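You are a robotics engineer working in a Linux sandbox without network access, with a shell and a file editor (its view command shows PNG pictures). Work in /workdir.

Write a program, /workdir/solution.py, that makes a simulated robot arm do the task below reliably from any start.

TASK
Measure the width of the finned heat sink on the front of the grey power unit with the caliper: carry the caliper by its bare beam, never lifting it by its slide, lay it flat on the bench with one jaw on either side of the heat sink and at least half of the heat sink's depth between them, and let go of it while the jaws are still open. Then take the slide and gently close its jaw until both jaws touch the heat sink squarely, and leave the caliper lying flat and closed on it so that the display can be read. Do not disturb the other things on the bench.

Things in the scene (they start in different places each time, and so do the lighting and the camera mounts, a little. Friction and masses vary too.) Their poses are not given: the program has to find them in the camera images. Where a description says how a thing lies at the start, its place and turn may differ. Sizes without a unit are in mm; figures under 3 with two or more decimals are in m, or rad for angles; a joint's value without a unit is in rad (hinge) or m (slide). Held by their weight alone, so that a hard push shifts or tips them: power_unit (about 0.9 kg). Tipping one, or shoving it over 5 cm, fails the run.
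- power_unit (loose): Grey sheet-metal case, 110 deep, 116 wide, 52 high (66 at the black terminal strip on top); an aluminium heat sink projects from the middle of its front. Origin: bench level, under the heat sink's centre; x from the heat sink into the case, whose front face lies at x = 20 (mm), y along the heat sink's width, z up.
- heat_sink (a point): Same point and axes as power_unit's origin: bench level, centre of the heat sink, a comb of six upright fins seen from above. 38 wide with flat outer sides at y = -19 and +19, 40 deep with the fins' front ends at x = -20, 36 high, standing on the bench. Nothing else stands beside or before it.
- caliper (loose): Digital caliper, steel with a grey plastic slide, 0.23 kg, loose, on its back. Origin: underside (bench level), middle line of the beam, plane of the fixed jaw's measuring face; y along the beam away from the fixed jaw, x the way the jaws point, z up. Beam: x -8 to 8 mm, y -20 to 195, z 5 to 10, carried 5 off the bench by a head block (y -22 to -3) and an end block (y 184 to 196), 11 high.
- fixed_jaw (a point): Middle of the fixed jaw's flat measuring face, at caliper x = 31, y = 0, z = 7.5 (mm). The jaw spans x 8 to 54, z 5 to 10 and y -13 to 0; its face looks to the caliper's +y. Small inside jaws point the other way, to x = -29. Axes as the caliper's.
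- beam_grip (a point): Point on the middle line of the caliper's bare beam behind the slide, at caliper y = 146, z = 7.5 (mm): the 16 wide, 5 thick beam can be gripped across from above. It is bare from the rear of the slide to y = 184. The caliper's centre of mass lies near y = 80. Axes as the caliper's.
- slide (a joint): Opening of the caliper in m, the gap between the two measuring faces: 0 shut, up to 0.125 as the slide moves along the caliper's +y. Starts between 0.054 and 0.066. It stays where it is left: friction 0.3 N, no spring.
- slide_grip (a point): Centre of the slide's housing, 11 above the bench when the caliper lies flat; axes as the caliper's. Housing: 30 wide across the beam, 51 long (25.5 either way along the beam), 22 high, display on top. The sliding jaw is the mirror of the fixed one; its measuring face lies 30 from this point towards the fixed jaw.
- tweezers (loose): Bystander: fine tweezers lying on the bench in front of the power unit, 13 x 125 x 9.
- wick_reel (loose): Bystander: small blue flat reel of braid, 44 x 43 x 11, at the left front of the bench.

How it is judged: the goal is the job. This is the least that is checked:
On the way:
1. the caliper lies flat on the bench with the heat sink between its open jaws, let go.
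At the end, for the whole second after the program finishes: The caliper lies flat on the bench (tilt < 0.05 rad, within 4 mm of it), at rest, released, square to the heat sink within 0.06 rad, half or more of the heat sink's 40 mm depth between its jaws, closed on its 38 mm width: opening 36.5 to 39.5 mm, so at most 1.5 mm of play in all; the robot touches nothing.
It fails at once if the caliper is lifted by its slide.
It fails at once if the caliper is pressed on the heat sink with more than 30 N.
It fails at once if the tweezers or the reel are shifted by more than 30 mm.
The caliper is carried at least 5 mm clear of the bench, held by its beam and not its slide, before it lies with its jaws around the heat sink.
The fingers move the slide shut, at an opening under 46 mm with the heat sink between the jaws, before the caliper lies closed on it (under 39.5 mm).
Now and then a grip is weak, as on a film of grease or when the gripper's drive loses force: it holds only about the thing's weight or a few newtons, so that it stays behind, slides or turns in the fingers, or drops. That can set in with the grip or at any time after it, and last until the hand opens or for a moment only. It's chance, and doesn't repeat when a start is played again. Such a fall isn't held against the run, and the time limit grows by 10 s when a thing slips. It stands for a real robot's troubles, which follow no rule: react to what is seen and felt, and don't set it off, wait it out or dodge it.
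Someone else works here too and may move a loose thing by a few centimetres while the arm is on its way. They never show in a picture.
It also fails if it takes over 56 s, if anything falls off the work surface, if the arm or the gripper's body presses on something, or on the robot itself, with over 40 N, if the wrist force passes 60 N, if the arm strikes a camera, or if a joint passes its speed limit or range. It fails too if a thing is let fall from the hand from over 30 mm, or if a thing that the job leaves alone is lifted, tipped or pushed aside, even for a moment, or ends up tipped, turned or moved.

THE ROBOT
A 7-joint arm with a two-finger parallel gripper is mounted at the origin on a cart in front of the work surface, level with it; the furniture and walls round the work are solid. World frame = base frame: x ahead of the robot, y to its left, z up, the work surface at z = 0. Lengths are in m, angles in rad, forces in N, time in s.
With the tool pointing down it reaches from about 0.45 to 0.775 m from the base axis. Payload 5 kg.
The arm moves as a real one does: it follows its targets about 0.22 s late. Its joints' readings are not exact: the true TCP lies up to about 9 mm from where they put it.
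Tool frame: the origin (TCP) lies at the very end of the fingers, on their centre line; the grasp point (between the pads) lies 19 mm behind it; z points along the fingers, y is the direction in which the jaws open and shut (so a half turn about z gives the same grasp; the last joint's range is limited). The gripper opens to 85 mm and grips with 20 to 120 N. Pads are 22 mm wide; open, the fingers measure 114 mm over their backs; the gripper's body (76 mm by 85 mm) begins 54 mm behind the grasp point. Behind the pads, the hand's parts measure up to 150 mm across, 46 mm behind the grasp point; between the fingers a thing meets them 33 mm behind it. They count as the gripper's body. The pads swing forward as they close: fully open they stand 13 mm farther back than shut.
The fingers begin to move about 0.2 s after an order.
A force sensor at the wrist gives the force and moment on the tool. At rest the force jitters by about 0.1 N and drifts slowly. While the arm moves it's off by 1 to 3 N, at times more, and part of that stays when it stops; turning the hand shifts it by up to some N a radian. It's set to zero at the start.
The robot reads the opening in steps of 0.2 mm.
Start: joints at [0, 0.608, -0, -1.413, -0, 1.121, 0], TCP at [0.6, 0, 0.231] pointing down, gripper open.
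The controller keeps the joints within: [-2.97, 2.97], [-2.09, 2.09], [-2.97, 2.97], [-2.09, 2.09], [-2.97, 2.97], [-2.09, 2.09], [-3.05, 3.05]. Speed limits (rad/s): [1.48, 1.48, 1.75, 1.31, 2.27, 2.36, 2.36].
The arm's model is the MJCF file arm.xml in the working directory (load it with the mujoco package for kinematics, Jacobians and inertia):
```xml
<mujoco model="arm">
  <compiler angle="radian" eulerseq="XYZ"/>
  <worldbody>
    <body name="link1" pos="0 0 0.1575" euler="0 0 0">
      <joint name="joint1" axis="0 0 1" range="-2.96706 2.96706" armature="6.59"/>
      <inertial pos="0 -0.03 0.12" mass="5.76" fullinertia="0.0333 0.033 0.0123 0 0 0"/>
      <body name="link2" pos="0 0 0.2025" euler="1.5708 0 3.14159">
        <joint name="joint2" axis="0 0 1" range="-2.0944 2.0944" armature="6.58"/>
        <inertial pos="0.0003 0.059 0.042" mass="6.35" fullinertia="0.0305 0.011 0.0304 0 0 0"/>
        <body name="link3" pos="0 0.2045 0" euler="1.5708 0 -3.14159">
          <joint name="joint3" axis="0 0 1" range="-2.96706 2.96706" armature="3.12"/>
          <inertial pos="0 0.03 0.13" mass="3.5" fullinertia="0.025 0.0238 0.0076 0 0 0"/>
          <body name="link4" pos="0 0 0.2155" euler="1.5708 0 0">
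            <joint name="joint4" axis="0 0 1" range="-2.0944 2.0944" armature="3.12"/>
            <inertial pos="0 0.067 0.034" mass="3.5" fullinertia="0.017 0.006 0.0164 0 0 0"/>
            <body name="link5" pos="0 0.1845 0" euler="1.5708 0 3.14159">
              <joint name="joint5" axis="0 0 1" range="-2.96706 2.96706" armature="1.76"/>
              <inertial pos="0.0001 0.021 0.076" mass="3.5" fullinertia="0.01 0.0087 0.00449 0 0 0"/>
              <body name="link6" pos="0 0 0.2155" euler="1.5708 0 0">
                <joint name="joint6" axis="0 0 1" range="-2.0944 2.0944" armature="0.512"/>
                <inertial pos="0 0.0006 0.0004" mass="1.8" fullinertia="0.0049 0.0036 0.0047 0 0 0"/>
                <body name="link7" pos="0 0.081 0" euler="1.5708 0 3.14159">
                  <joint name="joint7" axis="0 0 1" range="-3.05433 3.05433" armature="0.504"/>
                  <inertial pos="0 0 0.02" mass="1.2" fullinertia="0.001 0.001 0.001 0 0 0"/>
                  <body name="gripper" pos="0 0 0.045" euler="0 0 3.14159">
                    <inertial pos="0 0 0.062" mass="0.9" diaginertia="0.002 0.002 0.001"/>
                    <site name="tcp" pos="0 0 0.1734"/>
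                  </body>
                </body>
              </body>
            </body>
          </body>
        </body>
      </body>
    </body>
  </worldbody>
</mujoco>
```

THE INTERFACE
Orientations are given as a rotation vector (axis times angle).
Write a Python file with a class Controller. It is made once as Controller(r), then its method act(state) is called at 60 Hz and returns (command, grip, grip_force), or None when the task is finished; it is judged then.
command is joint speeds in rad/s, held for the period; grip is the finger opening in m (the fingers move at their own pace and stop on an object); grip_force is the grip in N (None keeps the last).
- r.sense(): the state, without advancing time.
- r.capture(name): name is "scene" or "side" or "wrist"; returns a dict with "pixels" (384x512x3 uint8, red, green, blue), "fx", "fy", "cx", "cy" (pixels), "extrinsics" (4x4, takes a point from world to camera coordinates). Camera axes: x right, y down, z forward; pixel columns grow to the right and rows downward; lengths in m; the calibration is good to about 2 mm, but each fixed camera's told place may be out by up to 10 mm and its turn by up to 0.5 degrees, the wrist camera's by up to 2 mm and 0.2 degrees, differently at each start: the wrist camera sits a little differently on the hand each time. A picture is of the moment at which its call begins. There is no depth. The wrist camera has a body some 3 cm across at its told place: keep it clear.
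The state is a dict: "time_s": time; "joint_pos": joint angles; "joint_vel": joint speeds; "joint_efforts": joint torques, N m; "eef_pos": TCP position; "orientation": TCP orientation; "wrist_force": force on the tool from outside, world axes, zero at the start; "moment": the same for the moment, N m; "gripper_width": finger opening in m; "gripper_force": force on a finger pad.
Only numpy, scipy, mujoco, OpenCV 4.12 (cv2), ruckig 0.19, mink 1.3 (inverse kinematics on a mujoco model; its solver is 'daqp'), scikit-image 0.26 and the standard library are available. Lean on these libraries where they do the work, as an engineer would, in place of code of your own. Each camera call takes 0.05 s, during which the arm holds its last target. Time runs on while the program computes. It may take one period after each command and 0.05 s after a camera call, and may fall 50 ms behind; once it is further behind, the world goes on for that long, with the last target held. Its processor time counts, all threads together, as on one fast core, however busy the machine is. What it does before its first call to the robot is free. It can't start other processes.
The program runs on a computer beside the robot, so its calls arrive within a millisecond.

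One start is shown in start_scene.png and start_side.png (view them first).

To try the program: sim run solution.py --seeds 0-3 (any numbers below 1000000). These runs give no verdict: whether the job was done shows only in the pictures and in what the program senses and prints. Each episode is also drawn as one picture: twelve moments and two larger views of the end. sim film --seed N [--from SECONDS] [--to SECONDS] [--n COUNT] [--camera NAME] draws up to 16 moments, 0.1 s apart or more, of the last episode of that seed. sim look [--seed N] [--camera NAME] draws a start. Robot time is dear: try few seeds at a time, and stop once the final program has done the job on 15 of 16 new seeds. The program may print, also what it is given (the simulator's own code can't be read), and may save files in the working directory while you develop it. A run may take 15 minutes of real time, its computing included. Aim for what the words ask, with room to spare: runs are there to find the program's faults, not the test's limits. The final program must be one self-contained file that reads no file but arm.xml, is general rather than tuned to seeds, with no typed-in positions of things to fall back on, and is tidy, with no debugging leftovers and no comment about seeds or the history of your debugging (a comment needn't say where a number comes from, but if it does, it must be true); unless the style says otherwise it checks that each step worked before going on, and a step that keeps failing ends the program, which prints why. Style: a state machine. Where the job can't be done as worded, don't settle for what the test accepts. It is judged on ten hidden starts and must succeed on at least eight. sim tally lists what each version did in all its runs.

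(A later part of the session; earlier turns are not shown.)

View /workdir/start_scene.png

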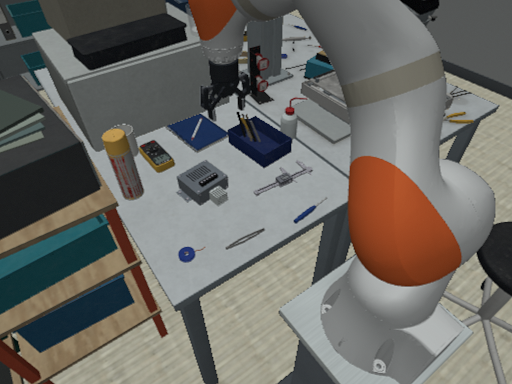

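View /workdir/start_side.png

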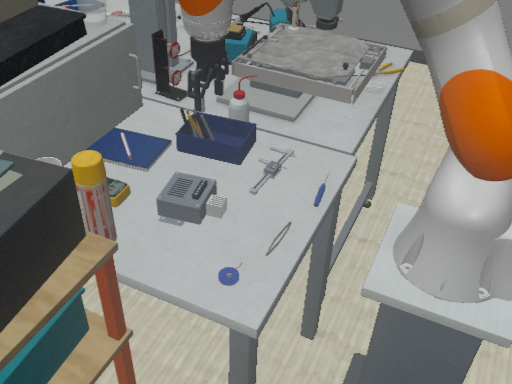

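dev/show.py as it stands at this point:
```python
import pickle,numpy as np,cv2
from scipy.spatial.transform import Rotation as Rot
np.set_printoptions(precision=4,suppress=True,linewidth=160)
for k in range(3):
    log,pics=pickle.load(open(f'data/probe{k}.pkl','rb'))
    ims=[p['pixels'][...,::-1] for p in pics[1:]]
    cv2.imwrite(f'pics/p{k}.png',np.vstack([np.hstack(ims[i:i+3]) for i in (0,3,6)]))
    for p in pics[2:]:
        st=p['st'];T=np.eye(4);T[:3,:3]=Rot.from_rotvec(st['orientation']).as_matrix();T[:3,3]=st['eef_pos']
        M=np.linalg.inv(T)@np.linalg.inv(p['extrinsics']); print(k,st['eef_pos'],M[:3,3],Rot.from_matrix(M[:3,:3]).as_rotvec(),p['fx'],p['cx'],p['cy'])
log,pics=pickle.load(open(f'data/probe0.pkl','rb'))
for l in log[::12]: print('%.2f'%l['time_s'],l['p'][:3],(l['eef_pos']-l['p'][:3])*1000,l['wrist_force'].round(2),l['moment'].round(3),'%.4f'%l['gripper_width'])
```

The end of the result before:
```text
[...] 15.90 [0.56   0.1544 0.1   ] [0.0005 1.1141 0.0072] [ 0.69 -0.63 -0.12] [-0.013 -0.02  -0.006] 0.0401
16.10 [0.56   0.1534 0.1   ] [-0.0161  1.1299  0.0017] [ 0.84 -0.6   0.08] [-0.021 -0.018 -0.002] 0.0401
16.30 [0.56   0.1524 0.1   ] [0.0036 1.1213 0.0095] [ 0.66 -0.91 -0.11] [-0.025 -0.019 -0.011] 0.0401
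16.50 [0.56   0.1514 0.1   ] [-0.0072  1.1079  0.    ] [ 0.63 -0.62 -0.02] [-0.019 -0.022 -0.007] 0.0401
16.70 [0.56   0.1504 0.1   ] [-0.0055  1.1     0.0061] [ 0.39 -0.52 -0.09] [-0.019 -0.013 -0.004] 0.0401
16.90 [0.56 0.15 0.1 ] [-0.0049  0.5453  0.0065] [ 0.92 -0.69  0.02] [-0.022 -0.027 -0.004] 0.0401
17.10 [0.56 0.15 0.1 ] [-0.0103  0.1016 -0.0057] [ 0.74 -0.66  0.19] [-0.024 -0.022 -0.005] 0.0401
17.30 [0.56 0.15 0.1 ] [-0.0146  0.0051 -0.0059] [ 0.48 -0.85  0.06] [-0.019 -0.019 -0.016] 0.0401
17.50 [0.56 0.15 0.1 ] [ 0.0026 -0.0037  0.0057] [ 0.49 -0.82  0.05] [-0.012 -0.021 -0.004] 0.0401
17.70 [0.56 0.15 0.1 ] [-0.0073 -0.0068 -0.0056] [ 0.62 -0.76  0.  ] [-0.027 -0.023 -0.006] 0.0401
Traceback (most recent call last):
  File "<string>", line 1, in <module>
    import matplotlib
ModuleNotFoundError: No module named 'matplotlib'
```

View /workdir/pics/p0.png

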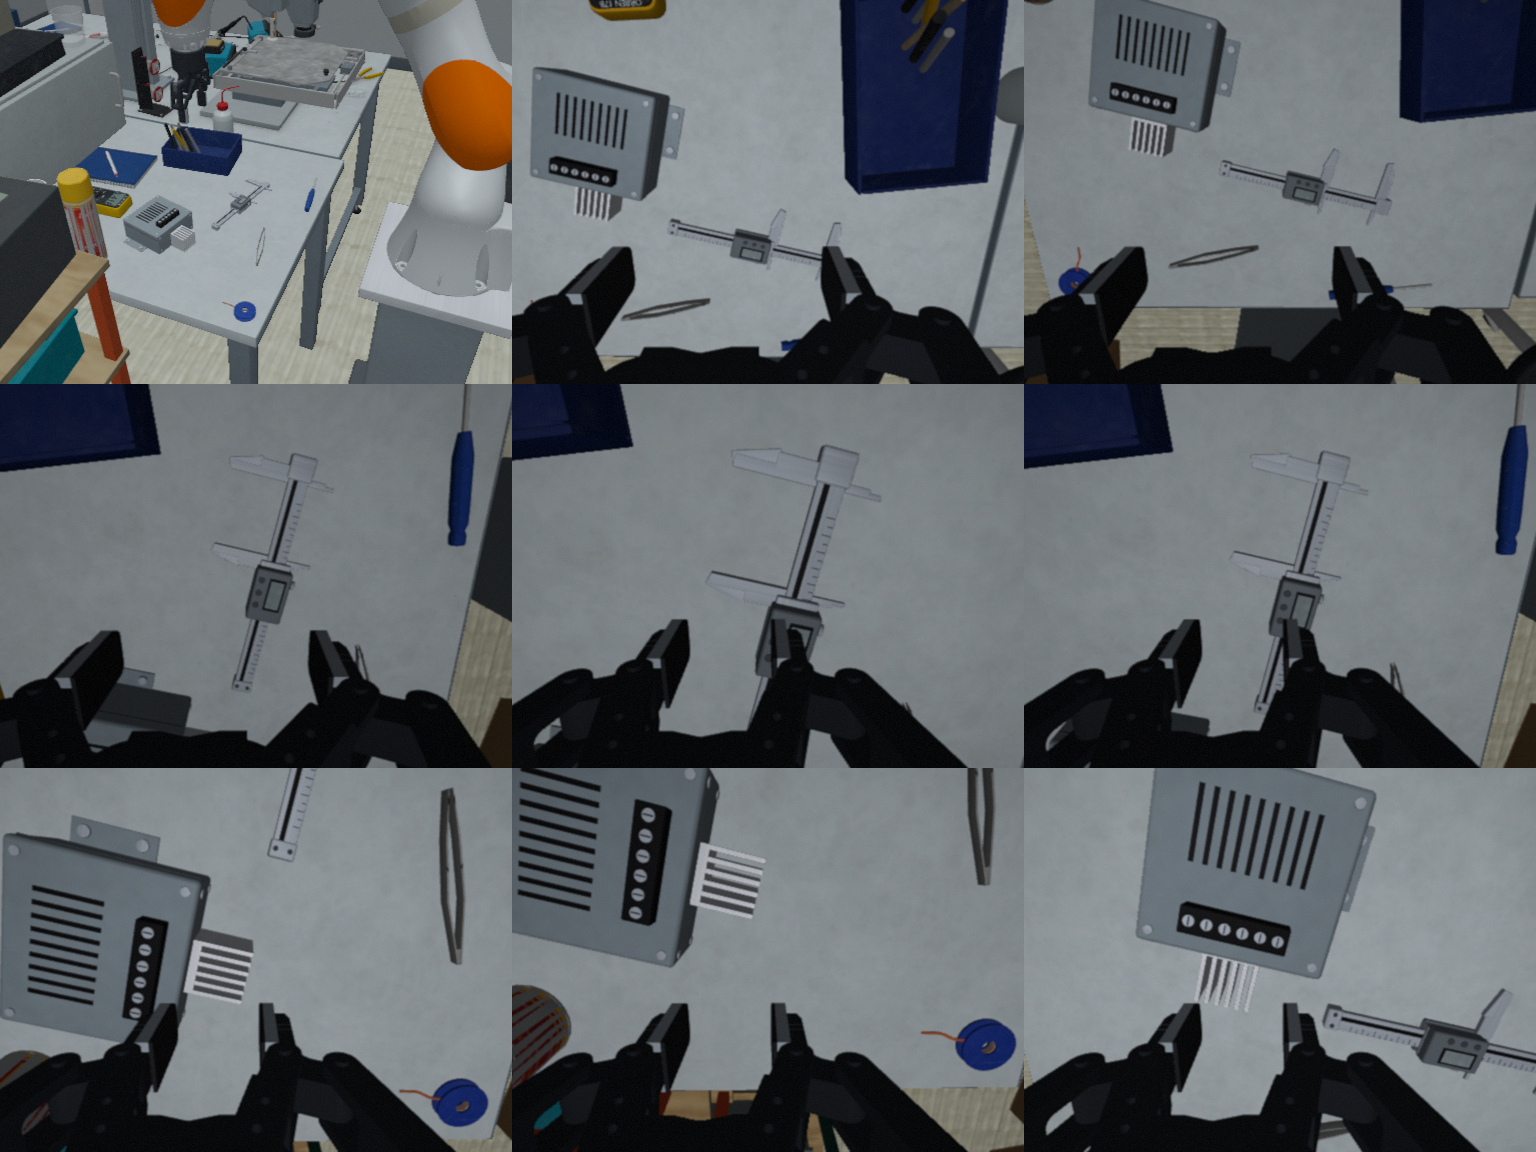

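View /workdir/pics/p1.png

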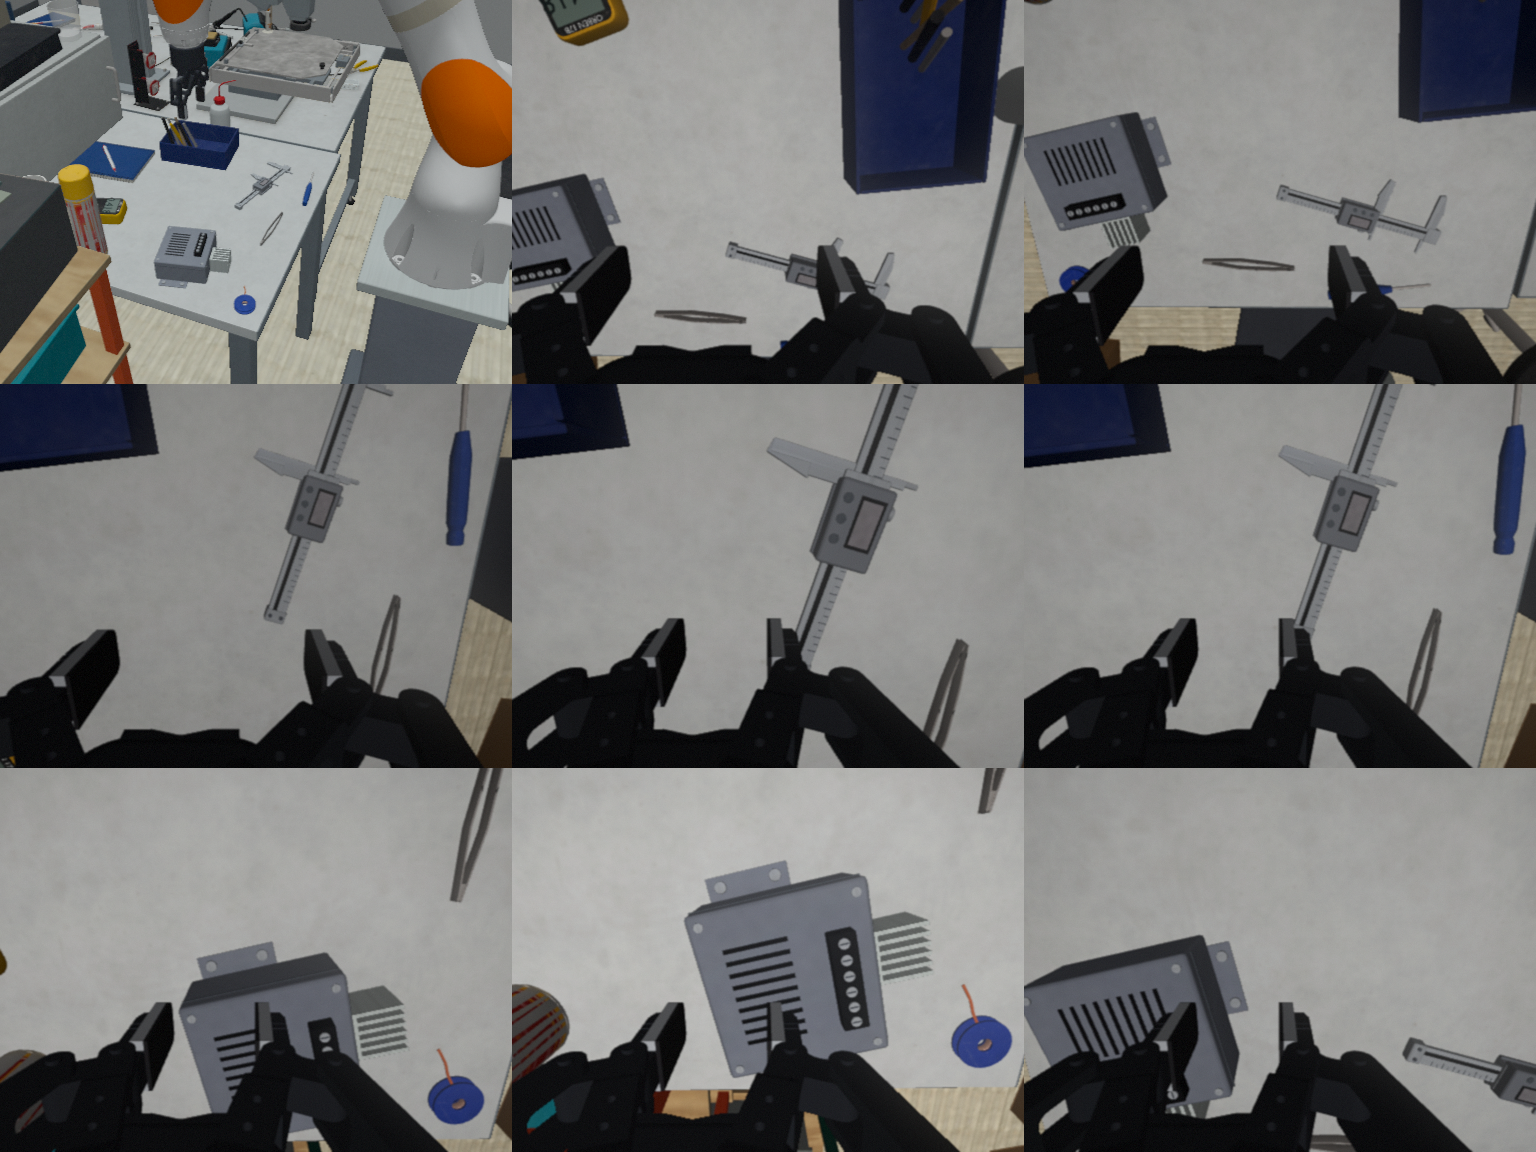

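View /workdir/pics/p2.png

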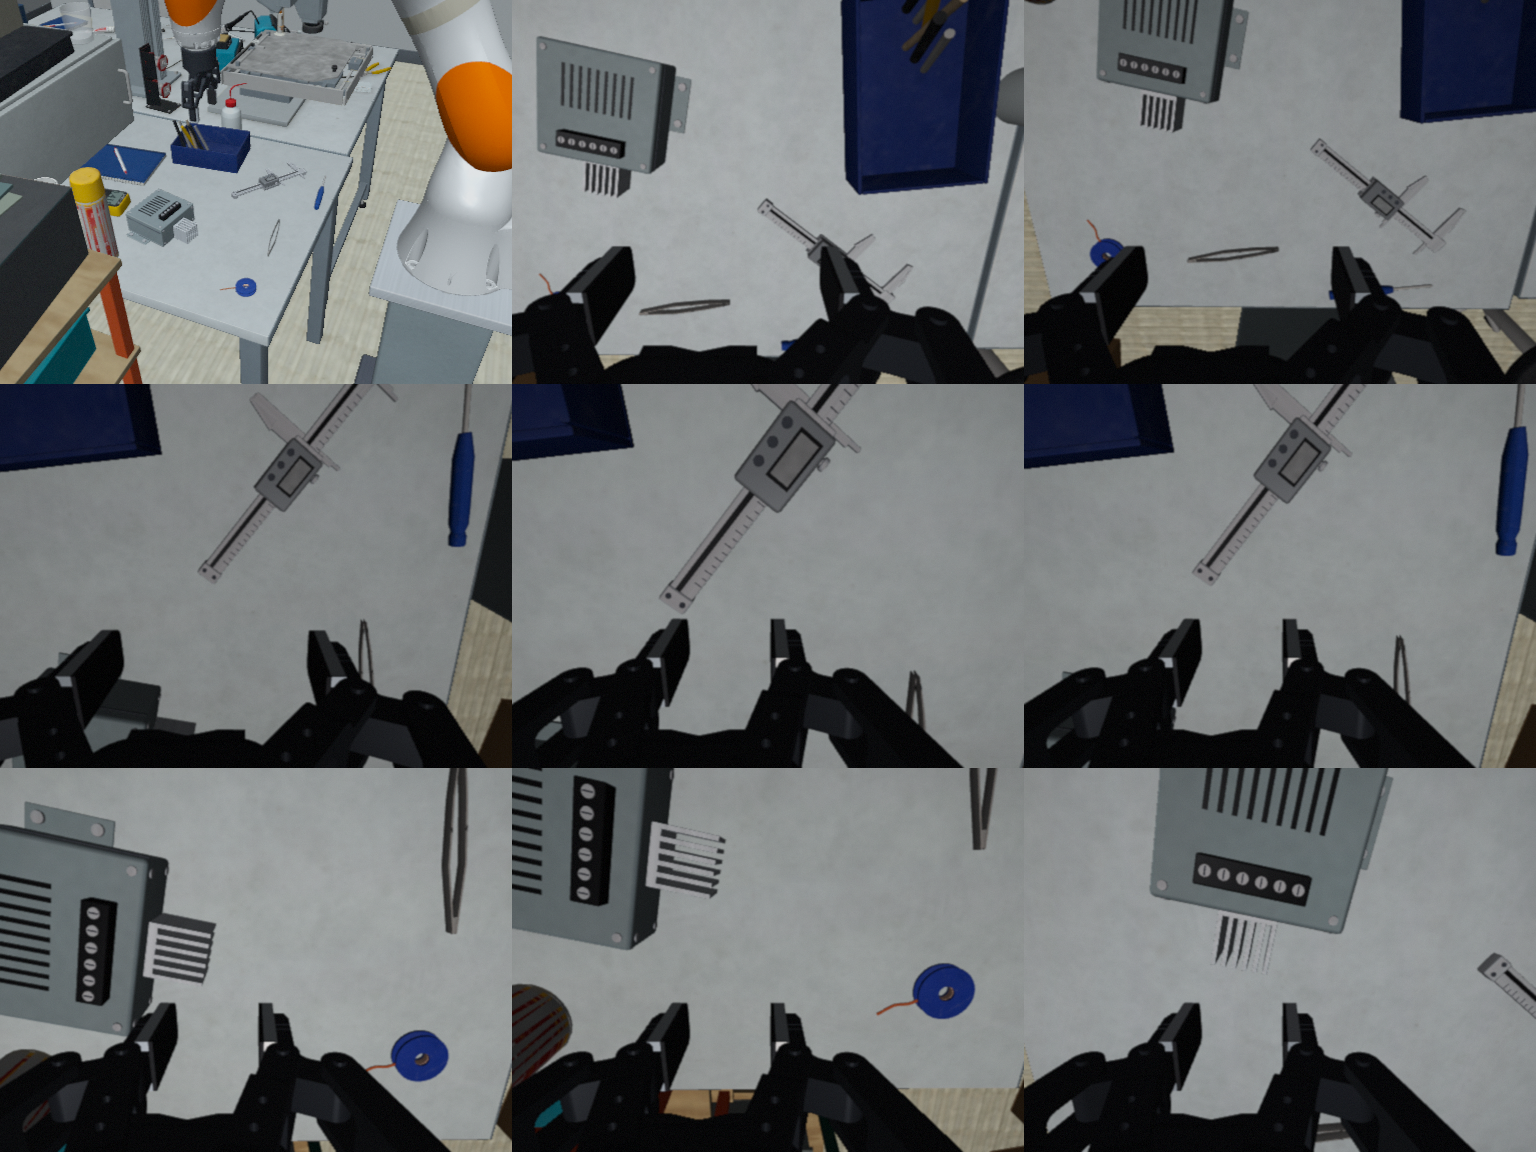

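```bash
cd /workdir; cat > dev/util.py <<'E'
import pickle,numpy as np,cv2
from scipy.spatial.transform import Rotation as Rot
np.set_printoptions(precision=4,suppress=True,linewidth=160)
def load(k): return pickle.load(open(f'data/probe{k}.pkl','rb'))[1]
def back(p,u,v,z):
    T=np.linalg.inv(p['extrinsics']); d=T[:3,:3]@[(u-p['cx'])/p['fx'],(v-p['cy'])/p['fy'],1]
    return T[:3,3]+d*(z-T[2,3])/d[2]
def rect(p,pose,z,xr,yr,s=6,grid=True):
    # columns = object y, rows = object x (downwards); mm
    X,Y=np.meshgrid(np.arange(xr[0],xr[1],1/s),np.arange(yr[0],yr[1],1/s),indexing='ij')
    P=np.stack([X,Y,X*0+z],-1)/1000@pose[:3,:3].T+pose[:3,3]
    C=P@p['extrinsics'][:3,:3].T+p['extrinsics'][:3,3]
    im=cv2.remap(p['pixels'][...,::-1].copy(),(C[...,0]/C[...,2]*p['fx']+p['cx']).astype('f4'),(C[...,1]/C[...,2]*p['fy']+p['cy']).astype('f4'),cv2.INTER_CUBIC)
    im=cv2.convertScaleAbs(im,alpha=1.5)
    if grid:
        for x in range(xr[0]//10*10+10,xr[1],10):
            cv2.putText(im,str(x),(0,int((x-xr[0])*s)+4),0,.4,(0,0,255))
            for y in range(yr[0]//10*10+10,yr[1],10): cv2.circle(im,(int((y-yr[0])*s),int((x-xr[0])*s)),1,(0,0,255),-1)
        for y in range(yr[0]//10*10+10,yr[1],10): cv2.putText(im,str(y),(int((y-yr[0])*s)-10,12),0,.4,(0,0,255))
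    return im
def pose(x,y,yaw,z=0):
    T=np.eye(4);T[:3,:3]=Rot.from_euler('z',yaw).as_matrix();T[:3,3]=x,y,z;return T
E
cat > dev/a.py <<'E'
from util import *
P=load(0);p=P[4]
a=back(p,296,480-384,.01); b=back(p,242,686-384,.011); d=(b-a)[:2];print(a,b,np.linalg.norm(d)); yaw=np.arctan2(d[1],d[0])-np.pi/2
T=pose(a[0],a[1],yaw)
ims=[rect(P[i],T,10,(-35,60),(-30,205)) for i in (4,5)]
P=load(2);p=P[5]
a=back(p,830-512,385-384,.01); b=back(p,677-512,598-384,.011); d=(b-a)[:2]; yaw=np.arctan2(d[1],d[0])-np.pi/2
d/=np.linalg.norm(d);a=b[:2]-d*.19;T=pose(a[0],a[1],yaw)
ims.append(rect(p,T,10,(-35,60),(-30,205)))
cv2.imwrite('pics/a.png',np.vstack(ims))
P=load(0);p=P[7]
a=back(p,189,936-768,.036); b=back(p,184,990-768,.036); c=back(p,5,834-768,.052);e=back(p,208,878-768,.052); d=(c-e)[:2];yaw=np.arctan2(d[1],d[0]);d/=np.linalg.norm(d)
o=(a+b)[:2]/2-d*.02;T=pose(*o,yaw);print(o,yaw)
ims=[rect(P[i],T,z,(-30,140),(-75,65),5) for i,z in ((7,52),(9,52),(8,66),(8,36))]
cv2.imwrite('pics/b.png',np.vstack([np.hstack(ims[:2]),np.hstack(ims[2:])]))
E
python dev/a.py
```

View /workdir/pics/a.png

View /workdir/pics/b.png

```text
[ 0.4672 -0.0905  0.01  ] [0.5117 0.1002 0.011 ] 0.19585460099801755
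[0.5571 0.178 ] -0.20972848605023614
```

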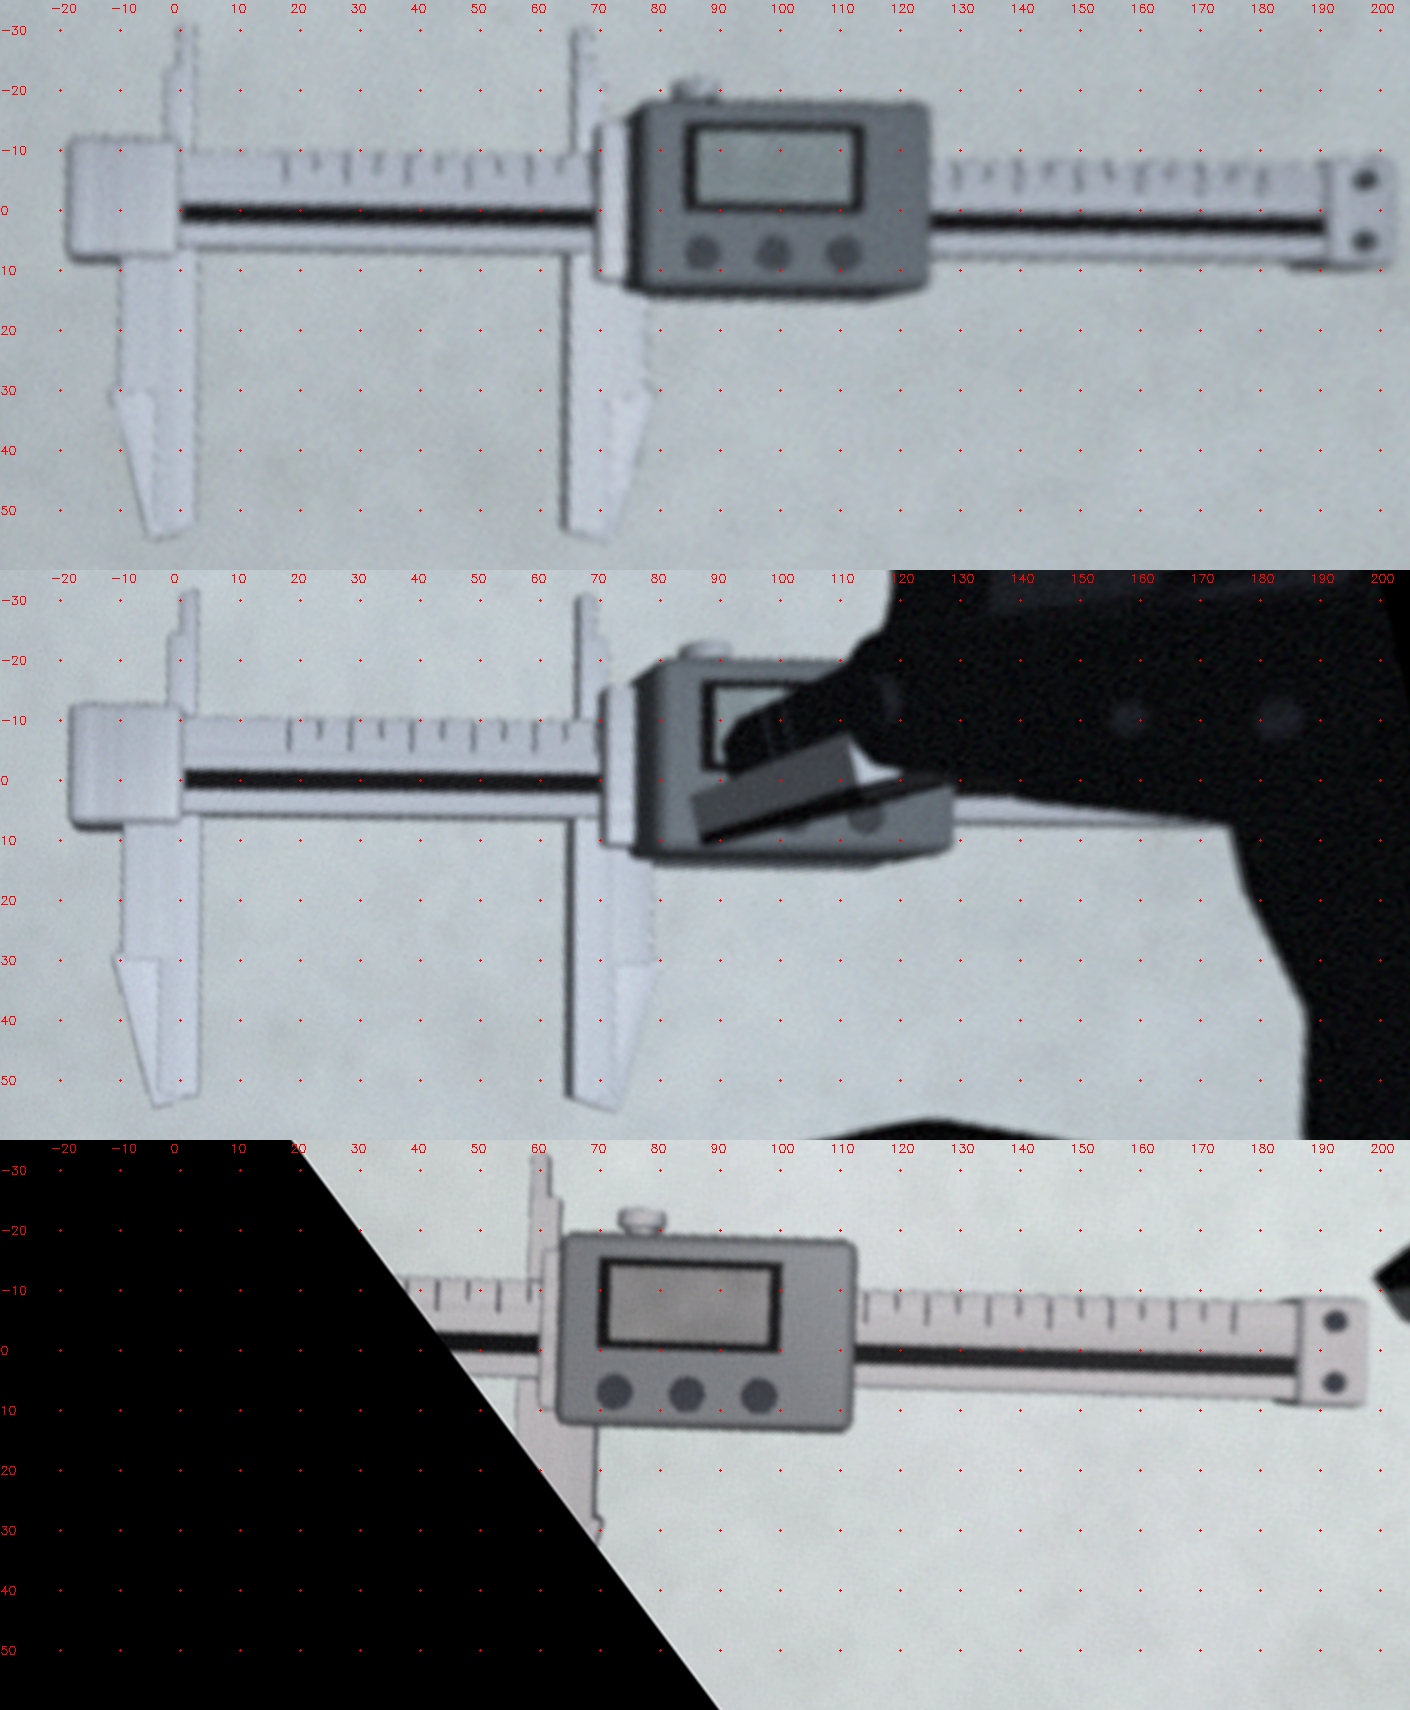

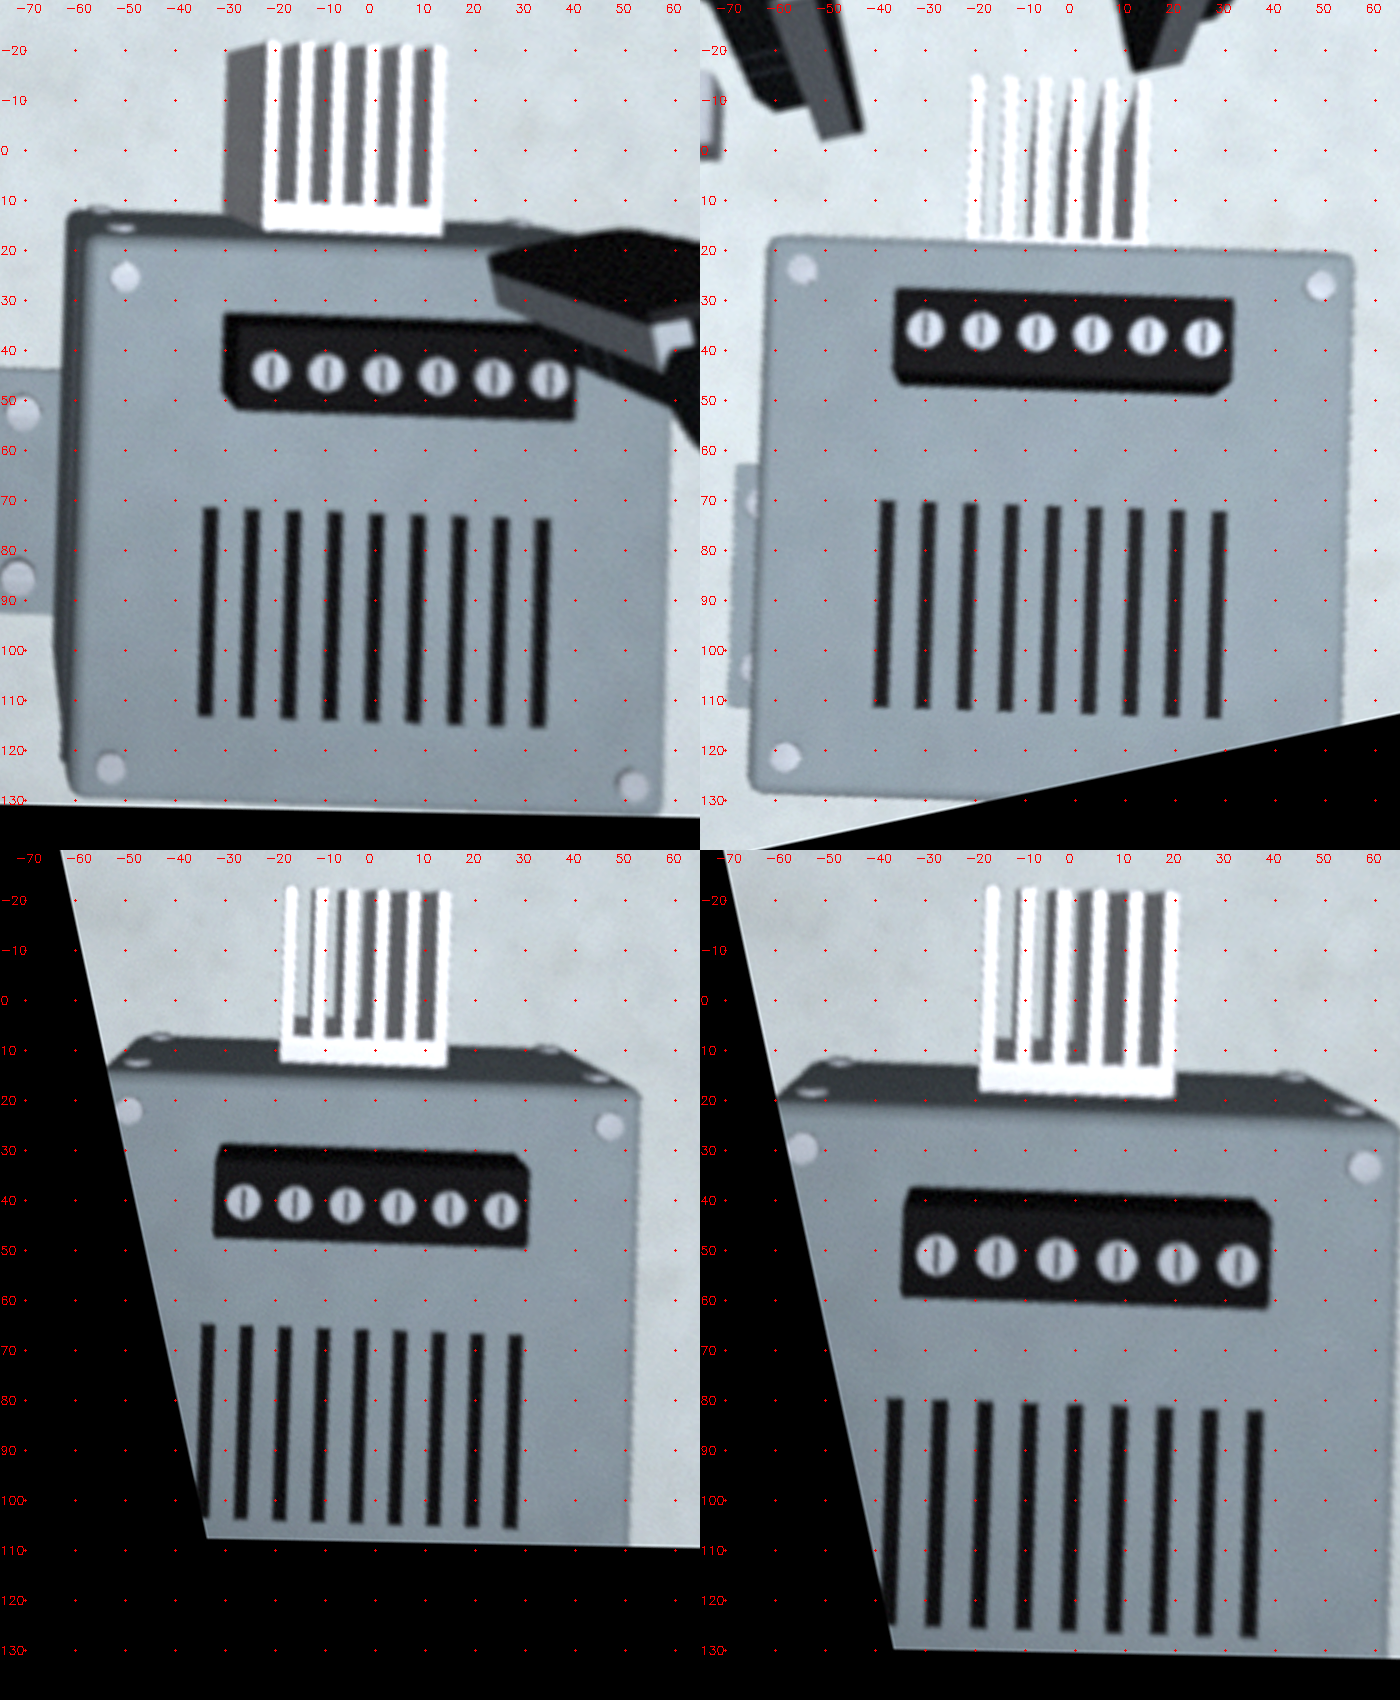

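```bash
cd /workdir; cat > dev/vision.py <<'E'
import cv2
import numpy as np
from scipy.spatial.transform import Rotation

MM = 1e-3


# ---------------------------------------------------------------- frames

def frame(position, yaw=0.0):
    """Level frame at a position, turned about the vertical."""
    T = np.eye(4)
    T[:2, :2] = [[np.cos(yaw), -np.sin(yaw)], [np.sin(yaw), np.cos(yaw)]]
    T[:3, 3] = position
    return T


def apply(T, points):
    return np.asarray(points) @ T[:3, :3].T + T[:3, 3]


def yaw_of(T):
    return np.arctan2(T[1, 0], T[0, 0])


def level(T):
    return frame(T[:3, 3], yaw_of(T))


def wrap(angle):
    return (angle + np.pi) % (2 * np.pi) - np.pi


# ---------------------------------------------------------------- edge models
# A model has one row for each sample of an edge: its place, the level direction in which
# the picture gets brighter across it, whether it moves with the slide, and whether it is
# the foot of a wall (seen only from the wall's outer side). Arguments are in mm.

PLACE, BRIGHTER, ON_SLIDE, IS_FOOT = slice(0, 3), slice(3, 6), 6, 7


def line(start, end, z, brighter, step=3.0, foot=False):
    count = max(1, round(np.hypot(*np.subtract(end, start)) / step))
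    share = (np.arange(count)[:, None] + 0.5) / count
    rows = np.zeros((count, 8))
    rows[:, :2] = (start + share * np.subtract(end, start)) * MM
    rows[:, 2] = z * MM
    rows[:, 3:5] = brighter
    rows[:, IS_FOOT] = foot
    return rows


def patch(x0, x1, y0, y1, z, dark, step=3.0):
    s = 1 if dark else -1
    return np.vstack([line((x0, y0), (x0, y1), z, (-s, 0), step), line((x1, y0), (x1, y1), z, (s, 0), step),
                      line((x0, y0), (x1, y0), z, (0, -s), step), line((x0, y1), (x1, y1), z, (0, s), step)])


def disc(x, y, z, radius, dark):
    angle = np.arange(8) * np.pi / 4
    outward = np.c_[np.cos(angle), np.sin(angle)]
    rows = np.zeros((8, 8))
    rows[:, :2] = ((x, y) + radius * outward) * MM
    rows[:, 2] = z * MM
    rows[:, 3:5] = outward if dark else -outward
    return rows


class View:
    """One wrist-camera picture, ready for finding edges."""

    def __init__(self, shot, hidden=()):
        self.to_camera = shot["extrinsics"]
        self.eye = np.linalg.inv(self.to_camera)[:3, 3]
        self.K = np.array([[shot["fx"], 0, shot["cx"]], [0, shot["fy"], shot["cy"]], [0, 0, 1]])
        grey = cv2.cvtColor(shot["pixels"], cv2.COLOR_RGB2GRAY).astype(np.float32)
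        self.grey = cv2.GaussianBlur(grey / np.percentile(grey[::4, ::4], 75), (0, 0), 0.6)
        self.gradient = np.dstack([cv2.Scharr(self.grey, -1, *d, scale=1 / 32) for d in ((1, 0), (0, 1))])
        self.free = np.zeros(grey.shape, np.uint8)
        self.free[4:-4, 4:-4] = 1
        for corners in hidden:
            self.hide(corners)

    def hide(self, corners):
        """Ignore what lies behind the convex body with these corners."""
        cv2.fillConvexPoly(self.free, cv2.convexHull(self.project(corners).round().astype(np.int32)), 0)

    def project(self, points):
        h = apply(self.to_camera, points) @ self.K.T
        return h[..., :2] / h[..., 2:]

    def sees(self, pixels):
        u, v = np.clip(pixels.round().astype(int), 0, np.array(self.free.shape[::-1]) - 1).T
        return self.free[v, u] > 0

    def plan(self, corner, z, size, cell):
        """Edge directions on the level plane at height z, indexed [y, x], of about unit length."""
        plane = np.array([[cell, 0, corner[0]], [0, cell, corner[1]], [0, 0, z], [0, 0, 1]])
        H = self.K @ self.to_camera[:3] @ plane
        pixels_per_cell = cell * self.K[0, 0] / (self.eye[2] - z)
        grey = cv2.GaussianBlur(self.grey, (0, 0), 0.4 * pixels_per_cell)
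        grey = cv2.warpPerspective(grey, H, size, flags=cv2.INTER_LINEAR | cv2.WARP_INVERSE_MAP)
        free = cv2.warpPerspective(self.free, H, size, flags=cv2.INTER_NEAREST | cv2.WARP_INVERSE_MAP)
        g = np.dstack([cv2.Scharr(grey, -1, *d, scale=1 / 32) for d in ((1, 0), (0, 1))])
        return g * (free / np.sqrt((g ** 2).sum(2) + 0.05 ** 2))[..., None].astype(np.float32)

    def edges(self, model, pose, reach):
        """Look for each sample's edge within `reach` pixels across it.

        Returns which samples are in sight, their pixels, the directions across them, how far
        off the edges were found and how clear these are (0 to 1)."""
        points = apply(pose, model[:, PLACE])
        brighter = model[:, BRIGHTER] @ pose[:3, :3].T
        pixels = self.project(points)
        facing = ((self.eye - points) * brighter).sum(1) > 0.01
        seen = self.sees(pixels) & (facing | (model[:, IS_FOOT] == 0))
        along = self.project(points + MM * np.cross(pose[:3, 2], brighter)) - pixels
        across = np.c_[-along[:, 1], along[:, 0]] / np.linalg.norm(along, axis=1)[:, None]
        steps = np.arange(-reach - 0.5, reach + 0.6, 0.5)
        where = (pixels[:, None] + steps[:, None] * across[:, None]).astype(np.float32)
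        slope = (cv2.remap(self.gradient, where, None, cv2.INTER_CUBIC) * across[:, None]).sum(2)
        left, mid, right = slope[:, :-2], slope[:, 1:-1], slope[:, 2:]
        peaks = np.where((mid >= left) & (mid > right), np.maximum(mid, 0), 0)
        best = np.arange(len(peaks)), (peaks * np.exp(-(steps[1:-1] / reach) ** 2)).argmax(1)
        bend = np.maximum(2 * mid[best] - left[best] - right[best], 1e-6)
        offset = steps[1:-1][best[1]] + np.clip(0.25 * (right[best] - left[best]) / bend, -0.5, 0.5)
        return seen, pixels, across, offset, seen * np.clip((peaks[best] - 0.015) / 0.06, 0, 1)


def search(view, model, centre, radius, yaws, cell):
    """Level pose within `radius` of `centre` at which the model's edges agree best with the picture."""
    middle = np.r_[(model[:, :2].min(0) + model[:, :2].max(0)) / 2, 0]
    local = model[:, PLACE] - middle
    half = int(np.linalg.norm(local[:, :2], axis=1).max() / cell) + 2
    cells = int(radius / cell)
    origin = apply(frame(centre, np.mean(yaws)), middle)
    size = 2 * (cells + half) + 1
    heights = (local[:, 2] / (4 * MM)).round()
    layers = [(heights == h, view.plan(origin[:2] - (cells + half) * cell, centre[2] + local[heights == h, 2].mean(),
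                                       (size, size), cell)) for h in np.unique(heights)]
    best = (-np.inf, None)
    for yaw in yaws:
        turn = frame((0, 0, 0), yaw)
        column, row = (apply(turn, local)[:, :2] / cell).round().astype(int).T + half
        brighter = apply(turn, model[:, BRIGHTER])[:, :2]
        score = 0
        for chosen, plan in layers:
            template = np.zeros((2 * half + 1, 2 * half + 1, 2), np.float32)
            np.add.at(template, (row[chosen], column[chosen]), brighter[chosen])
            score = score + cv2.matchTemplate(plan, template, cv2.TM_CCORR)
        _, top, _, at = cv2.minMaxLoc(score)
        if top > best[0]:
            best = top, frame(origin + np.r_[(np.array(at) - cells) * cell, 0] - apply(turn, middle), yaw)
    return best[1]
E
cat > dev/calib.py <<'E'
from util import *
from vision import *
from scipy.optimize import least_squares
import sys,time
C=dict(s0=.2,s1=3.2,sa=-3,sb=184,ex=5,ey=190,ez=11.5,er=1.9,fx0=-11.2,fx1=2.8,fy0=15.8,fy1=44.2,fz=22,fw=1.6,bx=9.5,by=29.5,bp=11.2,br=2.8,bz=22.3,hy0=9,hy1=55.5,hx=15,hz=21,jt=54)
def cal(c,o,raw=False):
    g=type('g',(),c)
    fixed=[line((g.s0,0),(g.s0,50),10,(-1,0),5),line((g.s1,0),(g.s1,50),10,(1,0),5),line((g.s0,135),(g.s0,180),10,(-1,0),5),line((g.s1,135),(g.s1,180),10,(1,0),5),
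      line((g.s0+.6,g.sa),(g.s1-.6,g.sa),10.5,(0,-1),.9),line((g.s0+.6,g.sb),(g.s1-.6,g.sb),10.5,(0,1),.9),disc(g.ex,g.ey,g.ez,g.er,1),disc(-g.ex,g.ey,g.ez,g.er,1)]
    def P(x0,x1,y0,y1,z,d):
        s=1 if d else -1
        def L(a,b,n,k):
            a=np.array(a);b=np.array(b);a,b=a+(b-a)*.08,b-(b-a)*.08
            return line(a,b,z,n,np.linalg.norm(b-a)/k)
        return np.vstack([L((x0,y0),(x0,y1),(-s,0),8),L((x1,y0),(x1,y1),(s,0),8),L((x0,y0),(x1,y0),(0,-s),4),L((x0,y1),(x1,y1),(0,s),4)])
    sl=[P(g.fx0,g.fx1,g.fy0,g.fy1,g.fz,1),P(g.fx0+g.fw,g.fx1-g.fw,g.fy0+g.fw,g.fy1-g.fw,g.fz,0)]+[disc(g.bx,g.by+k*g.bp,g.bz,g.br,1) for k in(-1,0,1)]
    sl=np.vstack(sl); sl[:,1]+=o; sl[:,6]=1
    return np.vstack(fixed+[sl])
U=dict(vp=8.2,vw=1.5,v0=71.5,v1=112.5,sp=10.2,sx=41,sz=67,sr=3.4,cx=26,cx2=124,cy=51,cz=53,cr=2.8,ft=3,fb=14,fx=20,vz=52)
def unit(c,o=0):
    g=type('g',(),c); m=[]
    for k in range(-4,5):
        y=k*g.vp; m+=[line((76,y+s*g.vw),(108,y+s*g.vw),g.vz,(0,s),8) for s in(-1,1)]+[line((g.v0,y-1),(g.v0,y+1),g.vz,(-1,0)),line((g.v1,y-1),(g.v1,y+1),g.vz,(1,0))]
    m+=[disc(g.sx,(k-2.5)*g.sp,g.sz,g.sr,0) for k in range(6)]+[disc(x,s*g.cy,g.cz,g.cr,0) for x in(g.cx,g.cx2) for s in(-1,1)]
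    for k in range(6):
        y=(k-2.5)*(38-g.ft)/5
        m+=[line((-18,y+s*g.ft/2),(12,y+s*g.ft/2),36,(0,-s),6) for s in(-1,1)]+[line((-20,y-1),(-20,y+1),36,(1,0))]
        if k<5: m+=[line((g.fb,y+2.5),(g.fb,y+4.5),36,(1,0))]
    m+=[line((20,-18),(20,18),36,(-1,0),6)]
    for s in(-1,1): m+=[line((-18,19*s),(18,19*s),0,(0,s),6,True),line((g.fx,32*s),(g.fx,54*s),0,(-1,0),3,True)]
    return np.vstack(m)
def hand(p):
    st=p['st'];T=np.eye(4);T[:3,:3]=Rot.from_rotvec(st['orientation']).as_matrix();T[:3,3]=st['eef_pos'];w=st['gripper_width']/2*1000
    out=[]
    for s in(-1,1):
        out.append(apply(T,MM*np.array([(x*a,s*y,z) for x in(-1,1) for a,y,z in((13,w-2,0),(13,w+12,0),(14,w-2,-50),(22,w+35,-45))])))
        out.append(apply(T,MM*np.array([(x*22,s*y,z) for x in(-1,1) for y,z in((w-2,-45),(85,-45),(0,-85),(85,-100))])))
    return out
def delta(T,x):
    D=np.eye(4);D[:3,:3]=Rot.from_rotvec(x[3:6]).as_matrix();D[:3,3]=x[:3];return T@D
def fit(v,f,c,T,o):
    for reach in(4,3,2,2):
        m=f(c,o); seen,px,ac,off,w=v.edges(m,T,reach); tg=px+ac*off[:,None]
        def res(x):
            mm=m[:,:3]+np.outer(m[:,6],[0,x[6],0])
            return np.r_[w*((v.project(apply(delta(T,x),mm))-tg)*ac).sum(1),x[2]*100,x[3:5]*300,x[6]*10]
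        x=least_squares(res,np.zeros(7),loss='cauchy',f_scale=reach/5,x_scale=.001,max_nfev=15).x; T=delta(T,x);o+=x[6]
    seen,px,ac,off,w=v.edges(f(c,o),T,2)
    return T,o,(w>.3)&(abs(off)<1),seen,px+ac*off[:,None],ac,w,off
if __name__=='__main__':
  for name,f,c,idx in(('cal',cal,C,(3,4,5,6)),('unit',unit,U,(3,7,8,9))):
    obs=[]
    for k in range(3):
        P=load(k)
        for i in idx:
            v=View(P[i],hand(P[i])); t=time.time()
            if name=='cal':
                m=cal(c,.06); m=m[(m[:,6]>0)|((m[:,1]>.015)&(m[:,1]<.165))]
                T=search(v,m,(.49,-.1,0),.13,np.arange(-.9,.5,.03),.0015); o=.06
                best=max(((v.edges(cal(c,o),T@frame((0,.06-o,0)),1.5)[4].sum(),o) for o in np.arange(.05,.07,.001)));o=best[1];T=T@frame((0,.06-o,0))
            else:
                T=search(v,unit(c),(.55,.2,0),.13,np.arange(-.5,.5,.03),.0015);o=0
            t=time.time()-t
            T,o,good,seen,tg,ac,w,off=fit(v,f,c,T,o)
            print(name,k,i,T[:3,3],Rot.from_matrix(T[:3,:3]).as_euler('xyz'),'%.4f'%o,good.sum(),seen.sum(),'%.2f %.2fs'%(off[good].std(),t))
            if good.sum()>.55*seen.sum(): obs.append([v,T,o,k,i])
    keys=[k for k in c if k not in('sa','sb','hy0','hy1','hx','hz','jt','vz','fx')]
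    for it in range(3):
        D=[]
        for ob in obs:
            T,o,good,seen,tg,ac,w,off=fit(ob[0],f,c,ob[1],ob[2]);ob[1:3]=T,o;D.append((tg,ac,w))
        x0=np.array([c[k] for k in keys],float)
        def res(x):
            cc=dict(c,**dict(zip(keys,x0+x[:len(keys)]*1000)));m=f(cc,0);r=[x[:len(keys)]*300]
            for j,(ob,(tg,ac,w)) in enumerate(zip(obs,D)):
                y=x[len(keys)+7*j:][:7];mm=m[:,:3]+np.outer(m[:,6],[0,ob[2]+y[6],0]);T=delta(ob[1],y)
                r+=[w*((ob[0].project(apply(T,mm))-tg)*ac).sum(1),T[2,:2]*100,y[6:]*10]
            return np.concatenate(r)
        x=least_squares(res,np.zeros(len(keys)+7*len(obs)),loss='cauchy',f_scale=.4,x_scale=.001,max_nfev=12).x
        c.update(zip(keys,x0+x[:len(keys)]*1000))
        for j,ob in enumerate(obs): y=x[len(keys)+7*j:][:7]; ob[1]=delta(ob[1],y);ob[2]+=y[6]
    print({k:round(float(v),2) for k,v in c.items()})
    for v,T,o,k,i in obs: print(name,k,i,T[:3,3],Rot.from_matrix(T[:3,:3]).as_euler('xyz'),'%.4f'%o)
    pickle.dump((c,[o[1:] for o in obs]),open(f'data/{name}.pkl','wb'))
E
time python dev/calib.py
```

```text
cal 0 3 [ 0.4683 -0.0897  0.0053] [ 0.     -0.0015 -0.2414] 0.0598 114 130 0.40 0.47s
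cal 0 4 [ 0.4681 -0.0876  0.0052] [-0.0004 -0.0679 -0.2403] 0.0598 116 117 0.33 0.48s
cal 0 5 [ 0.4751 -0.0557  0.0009] [ 0.      0.0002 -0.1933] -0.0688 35 90 0.46 0.50s
cal 0 6 [ 0.467  -0.0872  0.0017] [-0.0001 -0.0003 -0.226 ] 0.0501 53 79 0.31 0.46s
cal 1 3 [ 0.4285 -0.158   0.0061] [ 0.0001 -0.0006 -0.2869] 0.0602 110 121 0.39 0.49s
cal 1 4 [ 0.4293 -0.1576  0.0042] [ 0.0001 -0.063  -0.2863] 0.0599 119 126 0.37 0.48s
cal 1 5 [ 0.4471 -0.0909  0.0035] [-0.0008  0.001  -0.2794] -0.0085 68 94 0.35 0.48s
cal 1 6 [0.4862 0.0426 0.0021] [-0.0004  0.0006 -0.2874] -0.1479 68 72 0.36 0.48s
cal 2 3 [ 0.4211 -0.1674  0.0043] [ 0.0001 -0.0014 -0.6742] 0.0564 113 130 0.40 0.49s
cal 2 4 [ 0.4215 -0.1633  0.0015] [ 0.0001 -0.0581 -0.6726] 0.0554 117 124 0.35 0.49s
cal 2 5 [ 0.4365 -0.1711  0.0036] [-0.0001 -0.0023 -0.6799] 0.0563 91 110 0.41 0.51s
cal 2 6 [ 0.4367 -0.1713  0.0029] [-0.0002 -0.0044 -0.6796] 0.0558 98 115 0.41 0.49s
{'s0': 0.9, 's1': 4.18, 'sa': -3.0, 'sb': 184.0, 'ex': 4.95, 'ey': 189.48, 'ez': 11.27, 'er': 1.65, 'fx0': -11.31, 'fx1': 3.19, 'fy0': 15.86, 'fy1': 43.8, 'fz': 22.35, 'fw': 1.93, 'bx': 9.41, 'by': 29.83, 'bp': 10.98, 'br': 2.63, 'bz': 22.34, 'hy0': 9.0, 'hy1': 55.5, 'hx': 15.0, 'hz': 21.0, 'jt': 54.0}
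cal 0 3 [ 0.4678 -0.0893  0.006 ] [-0.0001  0.0005 -0.243 ] 0.0593
cal 0 4 [ 0.4666 -0.0872  0.0053] [-0.     -0.0008 -0.2405] 0.0596
cal 0 6 [ 0.4661 -0.0869  0.0027] [-0.      0.     -0.2386] 0.0495
cal 1 3 [ 0.428  -0.1574  0.007 ] [ 0.0003  0.0004 -0.2897] 0.0599
cal 1 4 [ 0.428  -0.1569  0.0046] [ 0.0002 -0.0005 -0.2878] 0.0597
cal 1 5 [ 0.448 -0.088  0.004] [-0.     -0.0001 -0.2864] -0.0116
cal 1 6 [0.4866 0.0423 0.0044] [-0.      0.0001 -0.2871] -0.1479
cal 2 3 [ 0.4208 -0.1666  0.005 ] [-0.0004  0.0006 -0.6756] 0.0560
cal 2 4 [ 0.4204 -0.1626  0.0035] [-0.0003 -0.0003 -0.6738] 0.0556
cal 2 5 [ 0.437  -0.1713  0.0039] [ 0.0003  0.0001 -0.6727] 0.0559
cal 2 6 [ 0.437  -0.1715  0.0037] [-0.0004 -0.0001 -0.6734] 0.0557
unit 0 3 [ 0.5576  0.1762 -0.0017] [ 0.0072 -0.0001 -0.2355] 0.0000 220 245 0.29 0.73s
unit 0 7 [0.5563 0.1795 0.0027] [ 0.0122 -0.0008 -0.2326] 0.0000 207 245 0.33 0.71s
unit 0 8 [0.5567 0.1791 0.0021] [ 0.0098 -0.0056 -0.2402] 0.0000 191 240 0.29 0.70s
unit 0 9 [0.5565 0.1764 0.0018] [ 0.0106  0.0006 -0.2416] 0.0000 205 236 0.26 0.73s
unit 1 3 [ 0.4406  0.2293 -0.0081] [ 0.0029 -0.0266  0.223 ] 0.0000 174 190 0.32 0.76s
unit 1 7 [ 0.4404  0.2289 -0.0025] [-0.0031 -0.0004  0.2338] 0.0000 40 46 0.28 0.73s
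unit 1 8 [0.4407 0.2276 0.0002] [ 0.0126 -0.      0.2351] 0.0000 167 196 0.31 0.74s
unit 1 9 [0.5507 0.2099 0.008 ] [-0.0006 -0.0006  0.2403] 0.0000 16 204 0.37 0.71s
unit 2 3 [ 0.5853  0.1626 -0.0024] [ 0.0025  0.0002 -0.1991] 0.0000 187 212 0.29 0.69s
unit 2 7 [0.5848 0.1678 0.0004] [ 0.0161 -0.0005 -0.1974] 0.0000 172 214 0.29 0.73s
unit 2 8 [0.5832 0.1665 0.0045] [ 0.0002 -0.0213 -0.2102] 0.0000 127 171 0.47 0.74s
unit 2 9 [0.584  0.1636 0.0013] [ 0.0046 -0.0032 -0.2077] 0.0000 149 197 0.28 0.69s
{'vp': 8.01, 'vw': 1.44, 'v0': 72.18, 'v1': 112.12, 'sp': 10.02, 'sx': 42.18, 'sz': 65.32, 'sr': 3.33, 'cx': 28.06, 'cx2': 122.12, 'cy': 50.1, 'cz': 53.35, 'cr': 2.63, 'ft': 2.97, 'fb': 13.84, 'fx': 20.0, 'vz': 52.0}
unit 0 3 [0.5576 0.1738 0.0045] [ 0.0022 -0.0158 -0.2436] -0.0000
unit 0 7 [0.556  0.1786 0.0046] [ 0.0048 -0.0197 -0.2422] 0.0000
unit 0 8 [0.556  0.1788 0.0046] [ 0.005  -0.0221 -0.2423] -0.0000
unit 0 9 [0.5568 0.1757 0.005 ] [ 0.004  -0.0156 -0.2426] 0.0000
unit 1 3 [0.4419 0.223  0.0023] [-0.0037 -0.0134  0.2237] 0.0000
unit 1 7 [0.442  0.2261 0.0029] [ 0.0007 -0.0217  0.2207] 0.0000
unit 1 8 [0.4415 0.2261 0.0033] [ 0.0006 -0.0171  0.2248] -0.0000
unit 2 3 [0.5849 0.1606 0.0035] [-0.0013 -0.016  -0.2081] 0.0000
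unit 2 7 [0.5835 0.1665 0.0037] [ 0.0024 -0.0196 -0.2083] -0.0000
unit 2 8 [0.5832 0.1667 0.0038] [ 0.0026 -0.0224 -0.2079] 0.0000
unit 2 9 [0.584  0.1633 0.0043] [ 0.0016 -0.0205 -0.2078] 0.0000

real	0m26.583s
user	0m43.547s
sys	0m0.361s
```

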